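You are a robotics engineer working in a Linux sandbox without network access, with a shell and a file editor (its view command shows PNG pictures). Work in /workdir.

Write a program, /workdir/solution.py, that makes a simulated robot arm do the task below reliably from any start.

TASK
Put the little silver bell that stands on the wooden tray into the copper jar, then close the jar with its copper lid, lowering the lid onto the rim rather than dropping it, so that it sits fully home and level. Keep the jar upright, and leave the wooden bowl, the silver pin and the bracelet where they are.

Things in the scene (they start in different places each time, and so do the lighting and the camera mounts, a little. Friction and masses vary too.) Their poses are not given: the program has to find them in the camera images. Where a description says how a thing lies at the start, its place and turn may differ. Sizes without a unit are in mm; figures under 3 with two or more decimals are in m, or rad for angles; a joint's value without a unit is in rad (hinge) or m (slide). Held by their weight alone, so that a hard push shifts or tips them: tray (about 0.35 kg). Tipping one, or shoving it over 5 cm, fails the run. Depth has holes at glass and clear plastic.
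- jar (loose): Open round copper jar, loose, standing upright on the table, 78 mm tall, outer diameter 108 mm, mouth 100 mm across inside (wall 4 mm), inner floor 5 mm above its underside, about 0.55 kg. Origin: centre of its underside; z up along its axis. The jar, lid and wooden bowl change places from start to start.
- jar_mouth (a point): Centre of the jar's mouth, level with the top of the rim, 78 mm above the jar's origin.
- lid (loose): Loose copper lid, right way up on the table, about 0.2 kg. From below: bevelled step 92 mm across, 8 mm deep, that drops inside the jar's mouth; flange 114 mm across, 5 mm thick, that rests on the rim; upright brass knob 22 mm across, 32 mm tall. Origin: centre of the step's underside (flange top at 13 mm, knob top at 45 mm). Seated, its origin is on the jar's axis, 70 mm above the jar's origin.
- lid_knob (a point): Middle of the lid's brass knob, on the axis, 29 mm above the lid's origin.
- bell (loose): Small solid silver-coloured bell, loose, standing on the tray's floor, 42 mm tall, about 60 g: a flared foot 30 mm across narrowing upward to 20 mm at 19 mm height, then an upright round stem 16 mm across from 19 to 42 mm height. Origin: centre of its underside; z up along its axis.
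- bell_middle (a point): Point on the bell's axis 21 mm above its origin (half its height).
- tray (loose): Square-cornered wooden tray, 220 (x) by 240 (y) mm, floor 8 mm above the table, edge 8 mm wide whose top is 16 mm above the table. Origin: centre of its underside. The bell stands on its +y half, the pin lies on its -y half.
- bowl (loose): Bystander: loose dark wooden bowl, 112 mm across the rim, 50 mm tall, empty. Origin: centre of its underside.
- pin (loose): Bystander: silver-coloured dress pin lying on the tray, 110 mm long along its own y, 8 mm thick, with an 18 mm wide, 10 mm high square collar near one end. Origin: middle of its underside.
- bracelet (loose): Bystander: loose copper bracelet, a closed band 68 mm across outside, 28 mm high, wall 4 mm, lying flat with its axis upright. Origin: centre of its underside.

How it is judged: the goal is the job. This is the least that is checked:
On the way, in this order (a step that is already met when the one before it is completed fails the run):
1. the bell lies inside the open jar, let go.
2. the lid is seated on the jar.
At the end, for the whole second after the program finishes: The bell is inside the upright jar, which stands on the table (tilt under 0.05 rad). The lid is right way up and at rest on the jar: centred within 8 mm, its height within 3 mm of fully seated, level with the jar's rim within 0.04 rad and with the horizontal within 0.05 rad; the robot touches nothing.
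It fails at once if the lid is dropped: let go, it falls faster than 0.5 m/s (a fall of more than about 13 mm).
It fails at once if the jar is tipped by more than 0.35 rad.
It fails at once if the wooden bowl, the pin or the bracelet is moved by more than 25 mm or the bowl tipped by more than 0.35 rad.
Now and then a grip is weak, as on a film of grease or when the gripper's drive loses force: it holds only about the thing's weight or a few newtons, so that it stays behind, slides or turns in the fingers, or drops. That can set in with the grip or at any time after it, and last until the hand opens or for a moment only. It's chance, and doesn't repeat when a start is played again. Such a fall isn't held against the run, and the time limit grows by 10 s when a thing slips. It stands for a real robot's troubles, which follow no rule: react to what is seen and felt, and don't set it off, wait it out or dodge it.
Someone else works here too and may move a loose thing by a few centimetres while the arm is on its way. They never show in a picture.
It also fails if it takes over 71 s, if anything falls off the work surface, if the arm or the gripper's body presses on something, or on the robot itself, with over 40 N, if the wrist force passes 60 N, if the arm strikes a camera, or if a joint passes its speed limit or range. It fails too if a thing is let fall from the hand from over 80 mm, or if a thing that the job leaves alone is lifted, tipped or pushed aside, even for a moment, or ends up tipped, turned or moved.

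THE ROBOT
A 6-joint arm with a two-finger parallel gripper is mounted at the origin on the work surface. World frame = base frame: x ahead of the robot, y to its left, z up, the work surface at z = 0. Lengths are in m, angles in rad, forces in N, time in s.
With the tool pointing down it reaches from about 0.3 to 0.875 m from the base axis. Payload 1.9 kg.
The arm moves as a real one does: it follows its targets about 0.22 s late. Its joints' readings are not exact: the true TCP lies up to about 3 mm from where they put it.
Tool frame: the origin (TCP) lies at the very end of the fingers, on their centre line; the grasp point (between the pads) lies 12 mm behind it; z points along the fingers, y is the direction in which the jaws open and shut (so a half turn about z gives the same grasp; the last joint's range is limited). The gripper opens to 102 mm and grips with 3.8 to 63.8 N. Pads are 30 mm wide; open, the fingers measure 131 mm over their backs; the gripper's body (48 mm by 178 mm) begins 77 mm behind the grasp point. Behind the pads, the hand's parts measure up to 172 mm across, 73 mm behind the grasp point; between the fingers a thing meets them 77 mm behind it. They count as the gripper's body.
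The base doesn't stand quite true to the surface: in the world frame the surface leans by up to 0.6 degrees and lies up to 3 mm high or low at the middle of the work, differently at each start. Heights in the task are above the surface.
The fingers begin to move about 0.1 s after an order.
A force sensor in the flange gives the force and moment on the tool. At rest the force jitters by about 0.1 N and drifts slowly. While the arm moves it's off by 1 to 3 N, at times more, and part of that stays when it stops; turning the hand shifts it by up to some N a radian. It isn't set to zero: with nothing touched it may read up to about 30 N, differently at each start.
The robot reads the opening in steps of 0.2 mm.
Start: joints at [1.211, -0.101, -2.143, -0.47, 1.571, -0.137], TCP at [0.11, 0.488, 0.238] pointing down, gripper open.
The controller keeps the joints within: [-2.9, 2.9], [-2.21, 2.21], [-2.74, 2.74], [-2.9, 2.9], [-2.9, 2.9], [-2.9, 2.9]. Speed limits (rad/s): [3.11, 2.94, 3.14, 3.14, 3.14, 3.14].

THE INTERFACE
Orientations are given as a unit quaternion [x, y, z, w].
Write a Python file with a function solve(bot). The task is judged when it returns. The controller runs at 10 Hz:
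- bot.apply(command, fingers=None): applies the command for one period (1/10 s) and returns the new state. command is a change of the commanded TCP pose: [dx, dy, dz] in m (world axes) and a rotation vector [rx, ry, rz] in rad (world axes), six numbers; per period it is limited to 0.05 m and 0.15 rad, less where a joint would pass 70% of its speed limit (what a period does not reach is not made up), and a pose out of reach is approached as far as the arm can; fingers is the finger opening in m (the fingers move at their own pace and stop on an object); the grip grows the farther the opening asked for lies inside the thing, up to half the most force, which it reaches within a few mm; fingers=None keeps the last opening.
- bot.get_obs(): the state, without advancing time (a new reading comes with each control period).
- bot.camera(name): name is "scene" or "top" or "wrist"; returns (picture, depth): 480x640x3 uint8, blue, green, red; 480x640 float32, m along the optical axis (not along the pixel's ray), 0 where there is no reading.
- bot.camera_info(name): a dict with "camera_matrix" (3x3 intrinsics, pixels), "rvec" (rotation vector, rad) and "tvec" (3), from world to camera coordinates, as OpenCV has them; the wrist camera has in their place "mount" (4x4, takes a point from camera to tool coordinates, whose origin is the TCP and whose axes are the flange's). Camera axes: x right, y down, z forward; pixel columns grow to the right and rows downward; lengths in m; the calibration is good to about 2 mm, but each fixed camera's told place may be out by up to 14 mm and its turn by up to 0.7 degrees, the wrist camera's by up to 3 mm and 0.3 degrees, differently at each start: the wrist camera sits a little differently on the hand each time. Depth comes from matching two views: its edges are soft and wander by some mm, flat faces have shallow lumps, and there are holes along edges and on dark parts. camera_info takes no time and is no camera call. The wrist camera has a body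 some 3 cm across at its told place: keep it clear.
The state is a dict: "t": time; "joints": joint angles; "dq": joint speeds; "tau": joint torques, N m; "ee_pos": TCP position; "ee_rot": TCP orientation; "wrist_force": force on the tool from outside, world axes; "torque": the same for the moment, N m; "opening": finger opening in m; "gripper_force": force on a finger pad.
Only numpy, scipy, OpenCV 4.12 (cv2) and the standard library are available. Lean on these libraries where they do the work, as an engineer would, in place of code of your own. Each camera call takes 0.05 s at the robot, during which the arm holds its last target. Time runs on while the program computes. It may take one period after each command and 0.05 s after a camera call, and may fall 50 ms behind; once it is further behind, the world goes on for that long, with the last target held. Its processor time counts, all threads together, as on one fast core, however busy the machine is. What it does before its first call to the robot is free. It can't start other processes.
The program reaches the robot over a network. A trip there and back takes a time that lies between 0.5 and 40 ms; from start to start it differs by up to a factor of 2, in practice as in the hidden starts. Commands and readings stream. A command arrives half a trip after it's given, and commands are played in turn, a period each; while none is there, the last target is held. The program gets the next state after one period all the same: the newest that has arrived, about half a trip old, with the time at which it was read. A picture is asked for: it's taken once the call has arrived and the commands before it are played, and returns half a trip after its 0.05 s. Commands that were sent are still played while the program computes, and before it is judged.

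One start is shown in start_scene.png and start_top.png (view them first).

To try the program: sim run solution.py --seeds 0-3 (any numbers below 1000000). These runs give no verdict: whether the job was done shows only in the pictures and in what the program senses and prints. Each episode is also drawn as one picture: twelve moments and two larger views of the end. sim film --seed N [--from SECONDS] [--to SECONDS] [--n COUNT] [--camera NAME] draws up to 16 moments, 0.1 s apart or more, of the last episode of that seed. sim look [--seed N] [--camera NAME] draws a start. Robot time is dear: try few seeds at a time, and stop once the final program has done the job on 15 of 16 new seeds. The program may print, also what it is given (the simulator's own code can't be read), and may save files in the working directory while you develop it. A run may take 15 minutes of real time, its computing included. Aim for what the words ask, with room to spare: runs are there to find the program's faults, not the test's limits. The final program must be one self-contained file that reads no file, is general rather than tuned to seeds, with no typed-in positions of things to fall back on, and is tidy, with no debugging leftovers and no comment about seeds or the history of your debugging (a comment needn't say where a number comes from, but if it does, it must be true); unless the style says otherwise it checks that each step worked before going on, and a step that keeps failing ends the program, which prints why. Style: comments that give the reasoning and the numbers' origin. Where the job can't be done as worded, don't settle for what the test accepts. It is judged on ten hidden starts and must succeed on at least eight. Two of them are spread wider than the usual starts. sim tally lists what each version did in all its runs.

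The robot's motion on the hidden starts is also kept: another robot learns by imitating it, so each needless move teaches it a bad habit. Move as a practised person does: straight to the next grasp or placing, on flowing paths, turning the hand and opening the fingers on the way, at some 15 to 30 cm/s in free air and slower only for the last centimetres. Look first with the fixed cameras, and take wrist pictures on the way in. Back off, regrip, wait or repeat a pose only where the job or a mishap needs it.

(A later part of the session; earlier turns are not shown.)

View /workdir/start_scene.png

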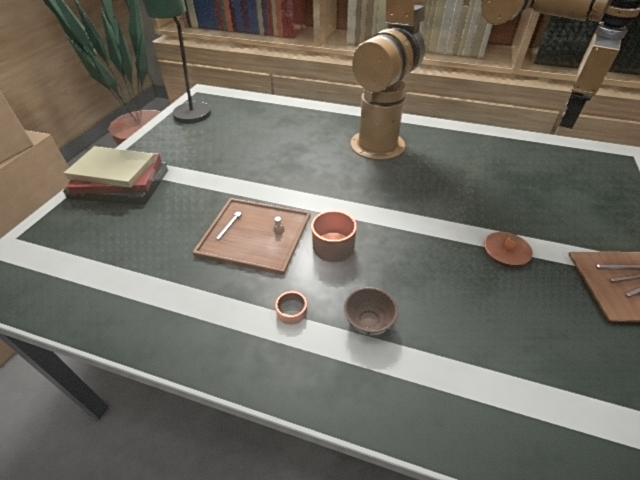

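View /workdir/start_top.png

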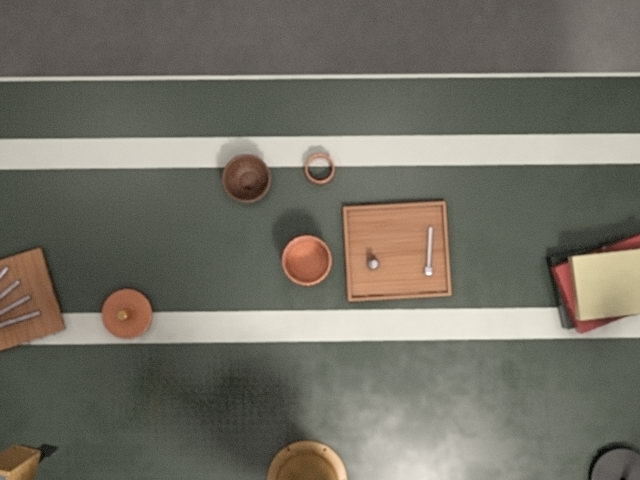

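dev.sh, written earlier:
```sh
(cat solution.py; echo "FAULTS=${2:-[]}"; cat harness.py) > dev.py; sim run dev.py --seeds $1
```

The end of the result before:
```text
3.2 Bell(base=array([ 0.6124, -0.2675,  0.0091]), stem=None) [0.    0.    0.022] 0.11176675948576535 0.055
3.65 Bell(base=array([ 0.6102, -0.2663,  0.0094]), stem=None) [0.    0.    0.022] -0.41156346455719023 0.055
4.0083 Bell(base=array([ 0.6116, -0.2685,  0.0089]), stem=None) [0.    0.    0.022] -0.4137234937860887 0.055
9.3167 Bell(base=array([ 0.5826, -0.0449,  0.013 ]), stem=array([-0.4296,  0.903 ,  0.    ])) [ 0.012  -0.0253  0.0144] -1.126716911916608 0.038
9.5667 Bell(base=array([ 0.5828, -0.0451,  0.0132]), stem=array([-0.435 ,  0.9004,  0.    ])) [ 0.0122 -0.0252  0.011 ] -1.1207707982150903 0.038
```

```bash
cd /workdir; sh dev.sh 4 "[(1,15,3)]"; sh dev.sh 7 "[(1,10,3)]"; sh dev.sh 0 "[(2,17,3)]"; sh dev.sh 6 "[(1,20,3)]"
```

```text
seed 4: ran (26.52 s, 0.28 s of it while the program computed)
  peaks (forces smoothed over 0.04 s; joint_speed as a share of its limit): {'wrist_N': 7.57, 'joint_speed': 0.31}
  printed:
    putting the bell in: it slipped out of the fingers
    Done: the bell is in the jar and the lid is seated.
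    log 33729 t 25.1583
    15.75 * find_jar W [640.6  63.3   0.7]
    25.16 * find_lid W (([641.5,  63. ,  83. ]), ([   5.6,    7.2, 1000. ]))
    25.16 * is_seated W (np.True_, np.float64(82.4), np.float64(0.003))
seed 4 drawn, picture: /workdir/pics/film_27_4.png
1 run
seed 7: ran (24.9 s, 0.17 s of it while the program computed)
  peaks (forces smoothed over 0.04 s; joint_speed as a share of its limit): {'wrist_N': 9.51, 'joint_speed': 0.27}
  printed:
    putting the bell in: it slipped out of the fingers
    Done: the bell is in the jar and the lid is seated.
    log 86035 t 23.525
    13.52 * find_jar W [684.1  63.2   3.8]
    23.52 * find_lid W (([685.2,  63.1,  86.2]), ([  -2.8,   -1.4, 1000. ]))
    23.52 * is_seated W (np.True_, np.float64(82.5), np.float64(0.001))
seed 7 drawn, picture: /workdir/pics/film_28_7.png
1 run
seed 0: ran (20.91 s, 0.18 s of it while the program computed)
  peaks (forces smoothed over 0.04 s; joint_speed as a share of its limit): {'wrist_N': 31.72, 'joint_speed': 0.25}
  printed:
    closing the jar: the hand met something on its way
    closing the jar: it slipped out of the fingers
    Done: the bell is in the jar and the lid is seated.
    log 47057 t 19.5333
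    6.72 * find_jar W [621.9 178.9   5. ]
    19.53 * find_lid W (([628.4, 173.7,  87.4]), ([   2.1,   -5.4, 1000. ]))
    19.53 * is_seated W (np.True_, np.float64(82.5), np.float64(0.001))
seed 0 drawn, picture: /workdir/pics/film_29_0.png
1 run
seed 6: ran (16.79 s, 0.16 s of it while the program computed)
  peaks (forces smoothed over 0.04 s; joint_speed as a share of its limit): {'wrist_N': 3.99, 'joint_speed': 0.24}
  printed:
    putting the bell in: it slipped out of the fingers
    Done: the bell is in the jar and the lid is seated.
    log 75988 t 15.4333
    7.87 * find_jar W [558.9  88.2   4.5]
    15.43 * find_lid W (([559.7,  88.3,  87.1]), ([   9.2,    1.7, 1000. ]))
    15.43 * is_seated W (np.True_, np.float64(82.6), np.float64(0.0))
seed 6 drawn, picture: /workdir/pics/film_30_6.png
1 run
```

```bash
cd /workdir; awk '$1>12.0' data/47057.log | cut -c1-140| grep -v fit_flange.W.None | head -75; sed -n '/^class Job/,$p' solution.py
```

View /workdir/pics/film_29_0.png

```text
12.07 cmd [552.1 252.2 141. ] v 28 tcp [528.7 279.7 126. ] F [  6.8   3.2 -10.2] op 21.2 g 31.9
12.18 cmd [571.  232.6 148.6] v 28 tcp [537.3 269.2 132.3] F [  5.5   3.  -12.2] op 21.2 g 31.9
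12.28 cmd [590.1 212.6 152.5] v 28 tcp [551.6 254.5 139.8] F [  5.5   3.7 -11.2] op 21.2 g 31.9
12.38 cmd [606.6 195.3 151. ] v 24 tcp [569.6 236.8 147.8] F [  6.2   2.5 -11. ] op 21.2 g 31.9
12.47 cmd [617.3 184.2 142.7] v 18 tcp [587.5 218.4 151.8] F [ 6.7  2.1 -9.2] op 21.2 g 31.9
12.57 cmd [621.7 179.5 129.8] v 14 tcp [602.6 202.1 150.1] F [ 7.9  2.2 -9.2] op 21.2 g 31.9
12.62 * fit_flange W (([602.5, 202.1, 143.8]), ([  -2.3,   -6.3, 1000. ])) tcp [602.6 202.1 150.1]
12.68 * find_jar F [617.9 182.2  16.3] tcp [608.2 195.6 146.6]
12.78 cmd [622.  179.  121.7] v 8 tcp [616.8 184.2 133.2] F [ 7.3  1.7 -9.4] op 25.2 g 0.0
12.88 cmd [622.  179.  117.1] v 5 tcp [619.6 182.1 128.6] F [ 6.7  1.3 -8. ] op 25.2 g 0.0
12.97 cmd [622.  179.  112.6] v 4 tcp [621.3 181.4 124.5] F [ 7.5  0.9 -8.1] op 25.2 g 0.0
13.07 cmd [622.  179.  108.1] v 4 tcp [623.8 182.  122.1] F [ 4.1  3.6 12.1] op 11.7 g 11.4
13.18 cmd [623.8 182.  126.1] v 18 tcp [627.  182.3 122. ] F [ 0.2  2.  25.1] op 8.8 g 20.8
13.28 cmd [623.8 182.  129.6] v 4 tcp [626.8 182.3 122.6] F [9.2 3.5 0.7] op 8.4 g 6.5
13.38 cmd [623.8 182.  129.6] v 0 tcp [624.2 181.7 123.9] F [ 6.8  1.6 -9. ] op 8.0 g 0.0
13.47 cmd [623.8 182.  129.6] v 0 tcp [623.8 181.9 127.1] F [ 6.1  1.5 -8.5] op 16.8 g 0.0
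13.57 cmd [623.8 182.  133.2] v 4 tcp [624.1 182.2 129.2] F [ 7.   1.2 -8.9] op 18.1 g 0.0
13.68 cmd [623.8 182.  143.7] v 10 tcp [623.6 182.2 130.5] F [ 7.   1.3 -9.1] op 18.3 g 0.0
13.78 cmd [623.8 182.  158.6] v 15 tcp [623.3 182.2 134.9] F [ 7.   1.4 -9. ] op 18.3 g 0.0
13.88 cmd [623.8 182.  167.7] v 9 tcp [623.7 182.4 145.1] F [ 6.3  2.2 -8.9] op 18.3 g 0.0
13.97 cmd [623.8 182.  170. ] v 2 tcp [624.7 182.6 157.8] F [ 5.9  1.5 -6.7] op 18.3 g 0.0
14.03 * fit_flange W (([622.3, 179.7,  92. ]), ([  76.4, -124.6,  989.3])) tcp [624.7 182.6 157.8]
14.03 * find_lid W (([622.3, 179.7,  92. ]), ([  76.4, -124.6,  989.3])) tcp [624.7 182.6 157.8]
14.12 cmd [623.8 182.  170. ] v 0 tcp [624.9 182.7 168.5] F [ 6.9  1.7 -8.3] op 18.3 g 0.0
14.22 cmd [623.8 182.  170. ] v 0 tcp [624.2 182.6 169.5] F [ 6.9  1.8 -8.5] op 18.3 g 0.0
14.28 * fit_flange W (([622.1, 179.4,  91.9]), ([  73.8, -124.9,  989.4])) tcp [624.2 182.6 169.5]
14.28 * find_lid W (([622.1, 179.4,  91.9]), ([  73.8, -124.9,  989.4])) tcp [624.2 182.6 169.5]
14.28 * is_seated W (np.False_, np.float64(87.0), np.float64(0.14)) tcp [624.2 182.6 169.5]
14.38 cmd [624.1 181.1 169.3] v 1 tcp [623.7 182.5 169.5] F [ 6.8  1.4 -8.4] op 18.3 g 0.0
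14.43 * fit_flange W (([622.4, 179.5,  91.9]), ([  75. , -123.3,  989.5])) tcp [623.7 182.5 169.5]
14.43 * find_lid W (([622.4, 179.5,  91.9]), ([  75. , -123.3,  989.5])) tcp [623.7 182.5 169.5]
14.53 cmd [625.8 176.4 165.9] v 6 tcp [623.7 183.  169.8] F [ 6.6  1.4 -8.3] op 48.4 g 0.0
14.62 cmd [625.8 176.4 165.9] v 0 tcp [624.5 181.5 169.7] F [ 6.8  1.1 -8.9] op 54.1 g 0.0
14.72 cmd [626.4 174.7 164.5] v 2 tcp [625.2 179.1 168.1] F [ 6.5  1.3 -8.6] op 54.8 g 0.0
14.82 cmd [627.1 171.5 155.3] v 10 tcp [626.1 176.7 166.5] F [ 6.7  1.7 -8.1] op 55.0 g 0.0
14.93 cmd [625.9 173.5 140.1] v 15 tcp [627.3 174.4 163.3] F [ 7.3  1.  -8.5] op 55.0 g 0.0
14.98 * fit_flange W (([622.3, 180.1,  91.3]), ([  77.4, -128.6,  988.7])) tcp [627.3 174.2 162.7]
14.98 * find_lid W (([622.3, 180.1,  91.3]), ([  77.4, -128.6,  988.7])) tcp [627.3 174.2 162.7]
15.08 cmd [624.9 175.7 125.3] v 15 tcp [627.  172.9 148.6] F [ 6.4  1.9 -8.3] op 55.0 g 0.0
15.18 cmd [624.3 176.7 117.4] v 8 tcp [626.2 174.3 138.6] F [ 7.1  2.  -8.1] op 55.0 g 0.0
15.28 cmd [623.8 177.6 110.5] v 7 tcp [625.3 175.2 128.2] F [ 7.4  1.4 -8.8] op 55.0 g 0.0
15.38 cmd [623.3 178.5 103.5] v 7 tcp [624.5 176.3 119.4] F [ 6.4  0.6 -8.9] op 55.0 g 0.0
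15.48 cmd [622.8 179.2  97.7] v 6 tcp [624.1 177.6 112.3] F [ 6.   1.5 -8. ] op 55.0 g 0.0
15.58 cmd [622.7 179.4  96.2] v 2 tcp [623.6 178.7 105.8] F [ 7.5  0.9 -8.7] op 55.0 g 0.0
15.68 cmd [622.7 179.4  96.2] v 0 tcp [623.  179.4 100.7] F [ 8.2  1.9 -8.9] op 55.0 g 0.0
15.78 cmd [622.7 179.4  96.2] v 0 tcp [622.8 179.7  98.4] F [ 7.6  1.9 -8.9] op 55.0 g 0.0
15.88 cmd [622.7 179.4  96.2] v 0 tcp [623.1 179.8  98. ] F [ 7.1  1.7 -8.7] op 55.0 g 0.0
15.98 cmd [622.7 179.4  96.2] v 0 tcp [623.2 179.9  97.8] F [ 7.   2.3 -8.7] op 36.5 g 0.0
16.08 cmd [622.7 179.4  96.2] v 0 tcp [623.2 179.9  97.7] F [ 6.2  1.6 -7.4] op 21.2 g 31.9
16.18 cmd [622.7 179.4  96.2] v 0 tcp [623.2 180.   97.6] F [ 5.4  1.6 -6.1] op 21.2 g 31.9
16.28 cmd [622.7 179.4  99.8] v 4 tcp [623.2 180.   97.6] F [ 5.1  1.9 -5.8] op 21.2 g 31.9
16.33 * fit_flange W (([621.8, 179.6,  91.9]), ([  74.8, -127. ,  989.1])) tcp [623.2 180.   97.6]
16.38 * find_jar F [622.6 175.3  16.3] tcp [623.2 180.   97.6]
16.48 cmd [625.8 176.9 110.6] v 12 tcp [622.2 179.8  98.2] F [  8.1   2.7 -11.3] op 21.2 g 31.9
16.58 cmd [627.3 175.7 125. ] v 15 tcp [621.7 179.6 101.3] F [  6.6   1.8 -12.4] op 21.2 g 31.9
16.68 cmd [628.1 175.  131.8] v 7 tcp [624.2 178.6 111.1] F [  5.9   1.7 -12. ] op 21.2 g 31.9
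16.78 cmd [628.4 174.2 127.3] v 5 tcp [627.5 177.  123.2] F [  6.9   1.1 -10.9] op 21.2 g 31.9
16.88 cmd [628.4 174.2 127.3] v 0 tcp [629.4 174.7 129.2] F [  7.9   0.5 -10.1] op 21.2 g 31.9
16.93 * fit_flange W (([628.1, 174.9, 123.6]), ([  60.9, -114.2,  991.6])) tcp [629.4 174.7 129.2]
16.98 * find_jar F [623.3 174.2  16.2] tcp [629.6 173.9 129.4]
17.08 cmd [628.3 173.5 125.7] v 2 tcp [628.1 174.7 127.5] F [  7.1   1.8 -10.1] op 21.2 g 31.9
17.18 cmd [628.  173.3 121.4] v 4 tcp [628.6 174.4 127.4] F [  6.8   1.4 -10.9] op 21.2 g 31.9
17.28 cmd [628.  173.3 117. ] v 4 tcp [628.7 174.2 125.9] F [  7.3   1.5 -10.5] op 21.2 g 31.9
17.38 cmd [628.  173.3 112.5] v 4 tcp [628.  174.6 122. ] F [  7.3   0.8 -10.9] op 21.2 g 31.9
17.48 cmd [628.  173.3 108. ] v 4 tcp [627.9 174.4 117.6] F [  6.8   0.9 -11.6] op 21.2 g 31.9
17.58 cmd [628.  173.3 103.5] v 4 tcp [628.1 173.9 113.3] F [  6.6   1.4 -11.4] op 21.2 g 31.9
17.68 cmd [628.  173.3  99. ] v 4 tcp [628.2 173.6 109. ] F [  6.1   1.7 -10.9] op 21.2 g 31.9
17.78 cmd [628.  173.3  96.7] v 2 tcp [628.2 173.5 104.7] F [  6.7   1.7 -10.3] op 21.2 g 31.9
17.88 cmd [628.  173.3  95.7] v 1 tcp [628.1 173.6 100.8] F [  7.    1.7 -11.2] op 21.2 g 31.9
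17.98 cmd [628.  173.3  94.7] v 1 tcp [628.  173.6  98.3] F [  6.9   1.3 -10.6] op 21.2 g 31.9
18.08 cmd [628.  173.3  93.7] v 1 tcp [628.2 173.7  97. ] F [  7.7   1.5 -10.5] op 21.2 g 31.9
18.18 cmd [628.  173.3  92.7] v 1 tcp [628.3 173.8  96. ] F [  7.4   1.2 -10.9] op 21.2 g 31.9
18.28 cmd [628.  173.3  91.7] v 1 tcp [628.3 173.8  94.9] F [  7.7   1.2 -11. ] op 21.2 g 31.9
18.38 cmd [628.  173.3  90.7] v 1 tcp [628.2 173.8  93.8] F [  7.6   1.5 -10.4] op 21.2 g 31.9
18.48 cmd [628.  173.3  89.7] v 1 tcp [628.7 173.9  93.2] F [ 6.4  0.4 -5.5] op 21.2 g 31.9
class Job:
    def __init__(self, bot):
        self.arm = Arm(bot)
        self.bell = self.bell_grasp = self.jar = self.lid = None
        self.bell_in_hand = self.lid_in_hand = None      # in the tool's frame
        self.first_views = {}
        self.scene_error = None          # wrist camera's place for the jar less the scene camera's

    def survey(self):
        """Rough places of the three things, anywhere in front of the robot.

        The scene camera is the nearer and sharper; the top one sees what is hidden from it.
        """
        middle, radius = np.array([0.55, 0.0]), 0.6
        for camera in ("top", "scene") * 3:
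            view = self.first_views[camera] = self.arm.view(camera)
            bell = find_bell(view, middle, radius, on_tray)
            lid = find_lid(view, middle, radius)
            jar = find_jar(view, middle, radius, hand_away=True)
            # The robot's own z = 0 is nearer the truth than a fixed camera's.
            if bell is not None:
                self.note_bell(Bell(np.r_[bell.base[:2], TRAY_FLOOR], None), view)
            if lid is not None:
                self.lid = Lid(np.r_[lid.centre[:2], FLANGE_TOP], UP)
            if jar is not None:
                self.jar = np.r_[jar[:2], 0.0]
            if camera == "scene" and not any(t is None for t in (self.bell, self.lid, self.jar)):
                return
        raise GiveUp("the fixed cameras do not show the bell, the jar and the lid")

    def clear_z(self, hang, reach):
        """TCP z from which to move sideways with something hanging below and reaching out."""
        by_jar = norm((self.arm.pos - self.jar)[:2]) < JAR_OUTER + reach + 0.06
        return self.jar[2] + hang + (JAR_HEIGHT + 0.012 if by_jar else BOWL_HEIGHT + 0.005)

    def back_off(self):
        """After a mishap: go up to where the wrist camera has a wide view."""
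        if not self.arm.held and self.arm.state["opening"] < FOOT_WIDTH + 0.004:
            self.arm.release(0.010)
        self.arm.rise(VIEW_Z)

    def look_down_on(self, spot):
        """From 5 cm nearer the base, the fingers are out of the wrist camera's line of sight."""
        rot = facing(spot)
        inward = np.clip(norm(spot[:2]) - 0.32, 0.0, 0.05)
        self.arm.travel(Goal(np.r_[spot[:2], VIEW_Z] + rot.apply([-inward, 0, 0]), rot, READY),
                        near_speed=CRUISE)
        self.arm.catch_up(0.005)

    def search(self, find, name):
        """After a mishap: find a thing again. Returns it and the wrist view that shows it."""
        def spots():
            rough = self.watch(find, ("scene", "top"), radius=0.45, tolerance=0.008)
            if rough is not None and 0.25 < norm(rough[0][0][:2]) < 0.87:
                yield rough[0][0]
            if self.arm.lost_at is not None:
                yield self.arm.lost_at
            yield self.jar                        # its wall hides what has fallen in

        places = spots()
        while (found := self.watch(find, ("wrist",), radius=0.2, tolerance=0.0025)) is None:
            spot = next(places, None)
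            if spot is None:
                raise GiveUp(f"no camera shows the {name} lying where it can be picked up")
            self.look_down_on(spot)
        return found

    def watch(self, find, cameras, radius, tolerance):
        """Look until a thing shows twice at one place: a fallen one may still be rolling."""
        last, misses = None, 0
        for _ in range(15):
            for camera in cameras:
                view = self.arm.view(camera)
                thing = find(view if view.from_wrist else view.without_arm(), camera, radius)
                if thing is not None:
                    break
            if thing is None:
                misses += 1
                if misses == 2:
                    break
            elif last is not None and norm(thing[0] - last[0]) < tolerance:
                return thing, view
            last = thing
            self.arm.step()
            self.arm.step()
        return None

    def tie_scene_camera(self):
        """Learn the scene camera's error from the jar that the wrist camera has just placed."""
        rough = find_jar(self.arm.view("scene"), self.jar, SEARCH)
        if rough is not None:
            self.scene_error = self.jar - rough

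    def remeasure_jar(self):
        jar = find_jar(self.arm.view("wrist"), self.jar, SEARCH)
        if jar is not None:
            self.jar = jar
            self.tie_scene_camera()

    # The bell.

    def note_bell(self, bell, view):
        self.bell = bell
        self.bell_grasp = Goal(bell.base + BELL_GRIP * UP, facing(bell.base), READY)
        if view.from_wrist:
            rot = self.bell_grasp.rot if bell.stem is None else self.arm.rot
            self.bell_grasp = plan_bell_grasp(view, bell, yaw_of(rot))

    def find_fallen_bell(self, view, near, radius):
        """It may lie against the jar's wall or the lid's knob, so those are left out."""
        known = view.within(self.jar, JAR_OUTER + 0.004)
        lid = find_lid(view, self.lid.centre, SEARCH)
        if lid is not None:
            self.lid = lid
        known |= view.within(self.lid.centre, KNOB_WIDTH / 2 + (0.004 if lid else 0.025))
        return find_bell(view.without(known), near, radius, lambda view, peg: True)

    def pick_bell(self, again):
        arm = self.arm

        def look():
            view = arm.view("wrist")
            bell = (self.find_fallen_bell if again else find_bell)(view, self.bell.base, SEARCH)
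            # A second try was planned from a clear view, which stands unless the bell has moved.
            if bell is not None and (not again or norm(bell.base - self.bell.base) > 0.005):
                self.note_bell(bell, view)
                return self.bell_grasp

        # The last look comes with the fingertips still above the bell. A fallen bell may be
        # beside the jar or in a tight place, where a slow approach keeps any knock light.
        arm.travel(self.bell_grasp, approach=(0.085 if again else 0.055) * UP,
                   near_speed=NEAR_SPEED if self.bell_grasp.fingers == READY else 0.025,
                   looks=[(0.22, look), (0.11, look),
                          (0.045, look if again else insist(look, "bell"))])
        arm.grip(STEM_WIDTH, FOOT_WIDTH)
        # Closing has centred it between the fingers.
        self.bell_in_hand = arm.rot.inv().apply(self.bell.base - arm.tcp) * [1, 0, 1]

    def place_bell(self):
        arm = self.arm

        def pose():
            rot = facing(self.jar)
            # A bell held by one end shares the jar's width with the fingers.
            offset = rot.apply(self.bell_in_hand * [0.4, 0, 1])
            return Goal(self.jar + (JAR_FLOOR + HOVER) * UP - offset, rot)

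        def look():
            view = arm.view("wrist")
            if (overhang := bell_overhang(view)) > self.bell_in_hand[2] + 0.002:
                self.bell_in_hand[2] = overhang   # it has slid down in the fingers
            jar = find_jar(view, self.jar, SEARCH)
            if jar is not None:
                self.jar = jar
                return pose()

        # The descent is straight from 12 mm above the rim.
        arm.travel(pose(), self.clear_z(self.bell_in_hand[2], FOOT_WIDTH), approach=0.082 * UP,
                   looks=[(0.23, look), (0.115, insist(look, "jar")), (0.06, look)])
        arm.touch_down(self.jar[2])
        # The fingers flare to some 45 mm more than their opening: keep them off the wall.
        arm.release(0.012 if arm.held < 0.024 else 0.007)
        self.tie_scene_camera()

    def refind_bell(self):
        """After a mishap. True if the bell has ended up in the jar anyway."""
        def find(view, camera, radius):
            def is_new(_, peg):
                # The fixed cameras take scraps of the bracelet or pin for pegs too.
                before = self.first_views[camera]
                old = before.height[before.within(peg.xy, 0.012)].max(initial=0)
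                return on_tray(view, peg) or (peg.support + peg.rise > old + 0.010
                                              and not_knob(view, peg))

            if view.from_wrist:
                if jar_holds_bell(view, self.jar):
                    return Bell(self.jar, None)
                return self.find_fallen_bell(view, self.arm.pos, radius)
            return find_bell(view, self.arm.pos, radius, is_new)

        self.remeasure_jar()
        self.note_bell(*self.search(find, "bell"))
        return norm((self.bell.base - self.jar)[:2]) < JAR_INNER

    def stow_bell(self, again):
        if again:
            self.back_off()
            if not self.arm.held and self.refind_bell():
                return
        if not self.arm.held:
            self.pick_bell(again)
        self.place_bell()

    # The lid.

    def lid_grasp(self):
        centre, normal = self.lid
        return Goal(centre + LID_GRIP * normal, tilt_to(normal) * facing(centre), READY)

    def pick_lid(self, leaving_jar):
        arm = self.arm

        def look_back():
            if not jar_holds_bell(arm.view("wrist"), self.jar):
                raise BellMissing

        def look():
            lid = find_lid(arm.view("wrist"), self.lid.centre, SEARCH)
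            if lid is not None:
                self.lid = lid
                return self.lid_grasp()

        looks = [(0.19, look), (0.11, look), (0.05, insist(look, "lid"))]
        if leaving_jar:
            looks.append((-0.075, look_back))
        arm.travel(self.lid_grasp(), self.clear_z(0.0, 0.0),
                   approach=0.06 * tilt_to(self.lid.normal).apply(UP), looks=looks)
        arm.grip(KNOB_WIDTH, KNOB_WIDTH)
        self.lid_in_hand = Lid(np.array([0.0, 0.0, LID_GRIP]), -UP)

    def seat_lid(self):
        arm = self.arm

        def pose():
            rot = facing(self.jar)
            rot = tilt_to(rot.apply(self.lid_in_hand.normal)).inv() * rot
            flange = self.jar + (SEATED_FLANGE + HOVER) * UP
            return Goal(flange - rot.apply(self.lid_in_hand.centre), rot)

        def look():
            # How the lid sits in the fingers: it may have slid or turned.
            view = arm.view("wrist")
            lid = fit_flange(view, view.tcp)
            if lid is not None:
                self.lid_in_hand = Lid(*view.rot.inv().apply([lid.centre - view.tcp, lid.normal]))
            # The lid hides the jar from the wrist, so the scene camera watches for a shove.
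            # It repeats to 1 or 2 mm: below 3 mm the wrist camera's place is the better one.
            rough = find_jar(arm.view("scene"), self.jar, SEARCH)
            if lid is None or rough is None or self.scene_error is None:
                return None
            moved = (rough + self.scene_error - self.jar) * [1, 1, 0]
            if norm(moved) > 0.003:
                self.jar = self.jar + moved
            return pose()

        # The descent is straight from where the step is 20 mm above the rim.
        arm.travel(pose(), max(self.clear_z(LID_GRIP + FLANGE_TOP, FLANGE_RADIUS),
                                self.lid.centre[2] + 0.04),
                   approach=0.025 * UP, near_speed=0.045,
                   looks=[(0.19, look), (0.045, insist(look, "lid and the jar"))])
        # In a weak grip the knob may slide up until the fingertips meet the flange. With its
        # step on the rim, the lid's middle stands 4 to 8 mm too high.
        seated_z = pose().pos[2] - HOVER
        if arm.touch_down(self.jar[2] + SEATED_FLANGE - 0.006) > seated_z + 0.0035:
            raise Mishap("the lid came to rest too high")
        arm.release(0.024)

    def refind_lid(self):
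        """After a mishap. True if the lid has ended up seated anyway."""
        self.lid, view = self.search(lambda view, _, radius: find_lid(view, self.arm.pos, radius),
                                     "lid")
        return view.from_wrist and is_seated(view, self.lid)

    def close_jar(self, again):
        arm = self.arm
        if again:
            self.back_off()
            if arm.held:
                # From 9 cm nearer the base, the wrist camera sees the rim past the lid.
                rot = facing(self.jar)
                arm.travel(Goal(self.jar + rot.apply([-0.09, 0, 0]) + VIEW_Z * UP, rot))
                arm.catch_up(0.004)
                self.remeasure_jar()
            elif self.refind_lid():
                return
        if not arm.held:
            self.pick_lid(leaving_jar=not again and arm.pos[2] < JAR_HEIGHT)
        self.seat_lid()
        arm.rise(arm.pos[2] + 0.07)               # 4 cm clear of the knob
        arm.catch_up(0.015)
        view = arm.view("wrist")
        lid = find_lid(view, self.jar, SEARCH)
        if lid is None or not is_seated(view, lid):
            raise Mishap("the lid does not sit level and fully home")


def insist(look, name):
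    """A last look before closing in: it gets a second picture, but must not fail."""
    def last_look():
        goal = look() or look()
        if goal is None:
            raise Mishap(f"lost sight of the {name}")
        return goal
    return last_look


def persist(step, name):
    for attempt in range(TRIES):
        try:
            return step(attempt > 0)
        except Mishap as mishap:
            print(f"{name}: {mishap}")
    raise GiveUp(f"{name} failed {TRIES} times")


def solve(bot):
    job = Job(bot)
    try:
        job.survey()
        for missing in (False, True):
            persist(lambda again: job.stow_bell(again or missing), "putting the bell in")
            try:
                persist(job.close_jar, "closing the jar")
            except BellMissing:
                print("the bell does not show in the jar")
                continue
            print("Done: the bell is in the jar and the lid is seated.")
            return
        raise GiveUp("the bell does not stay in the jar")
    except GiveUp as reason:
        print(f"Stopped: {reason}")
```

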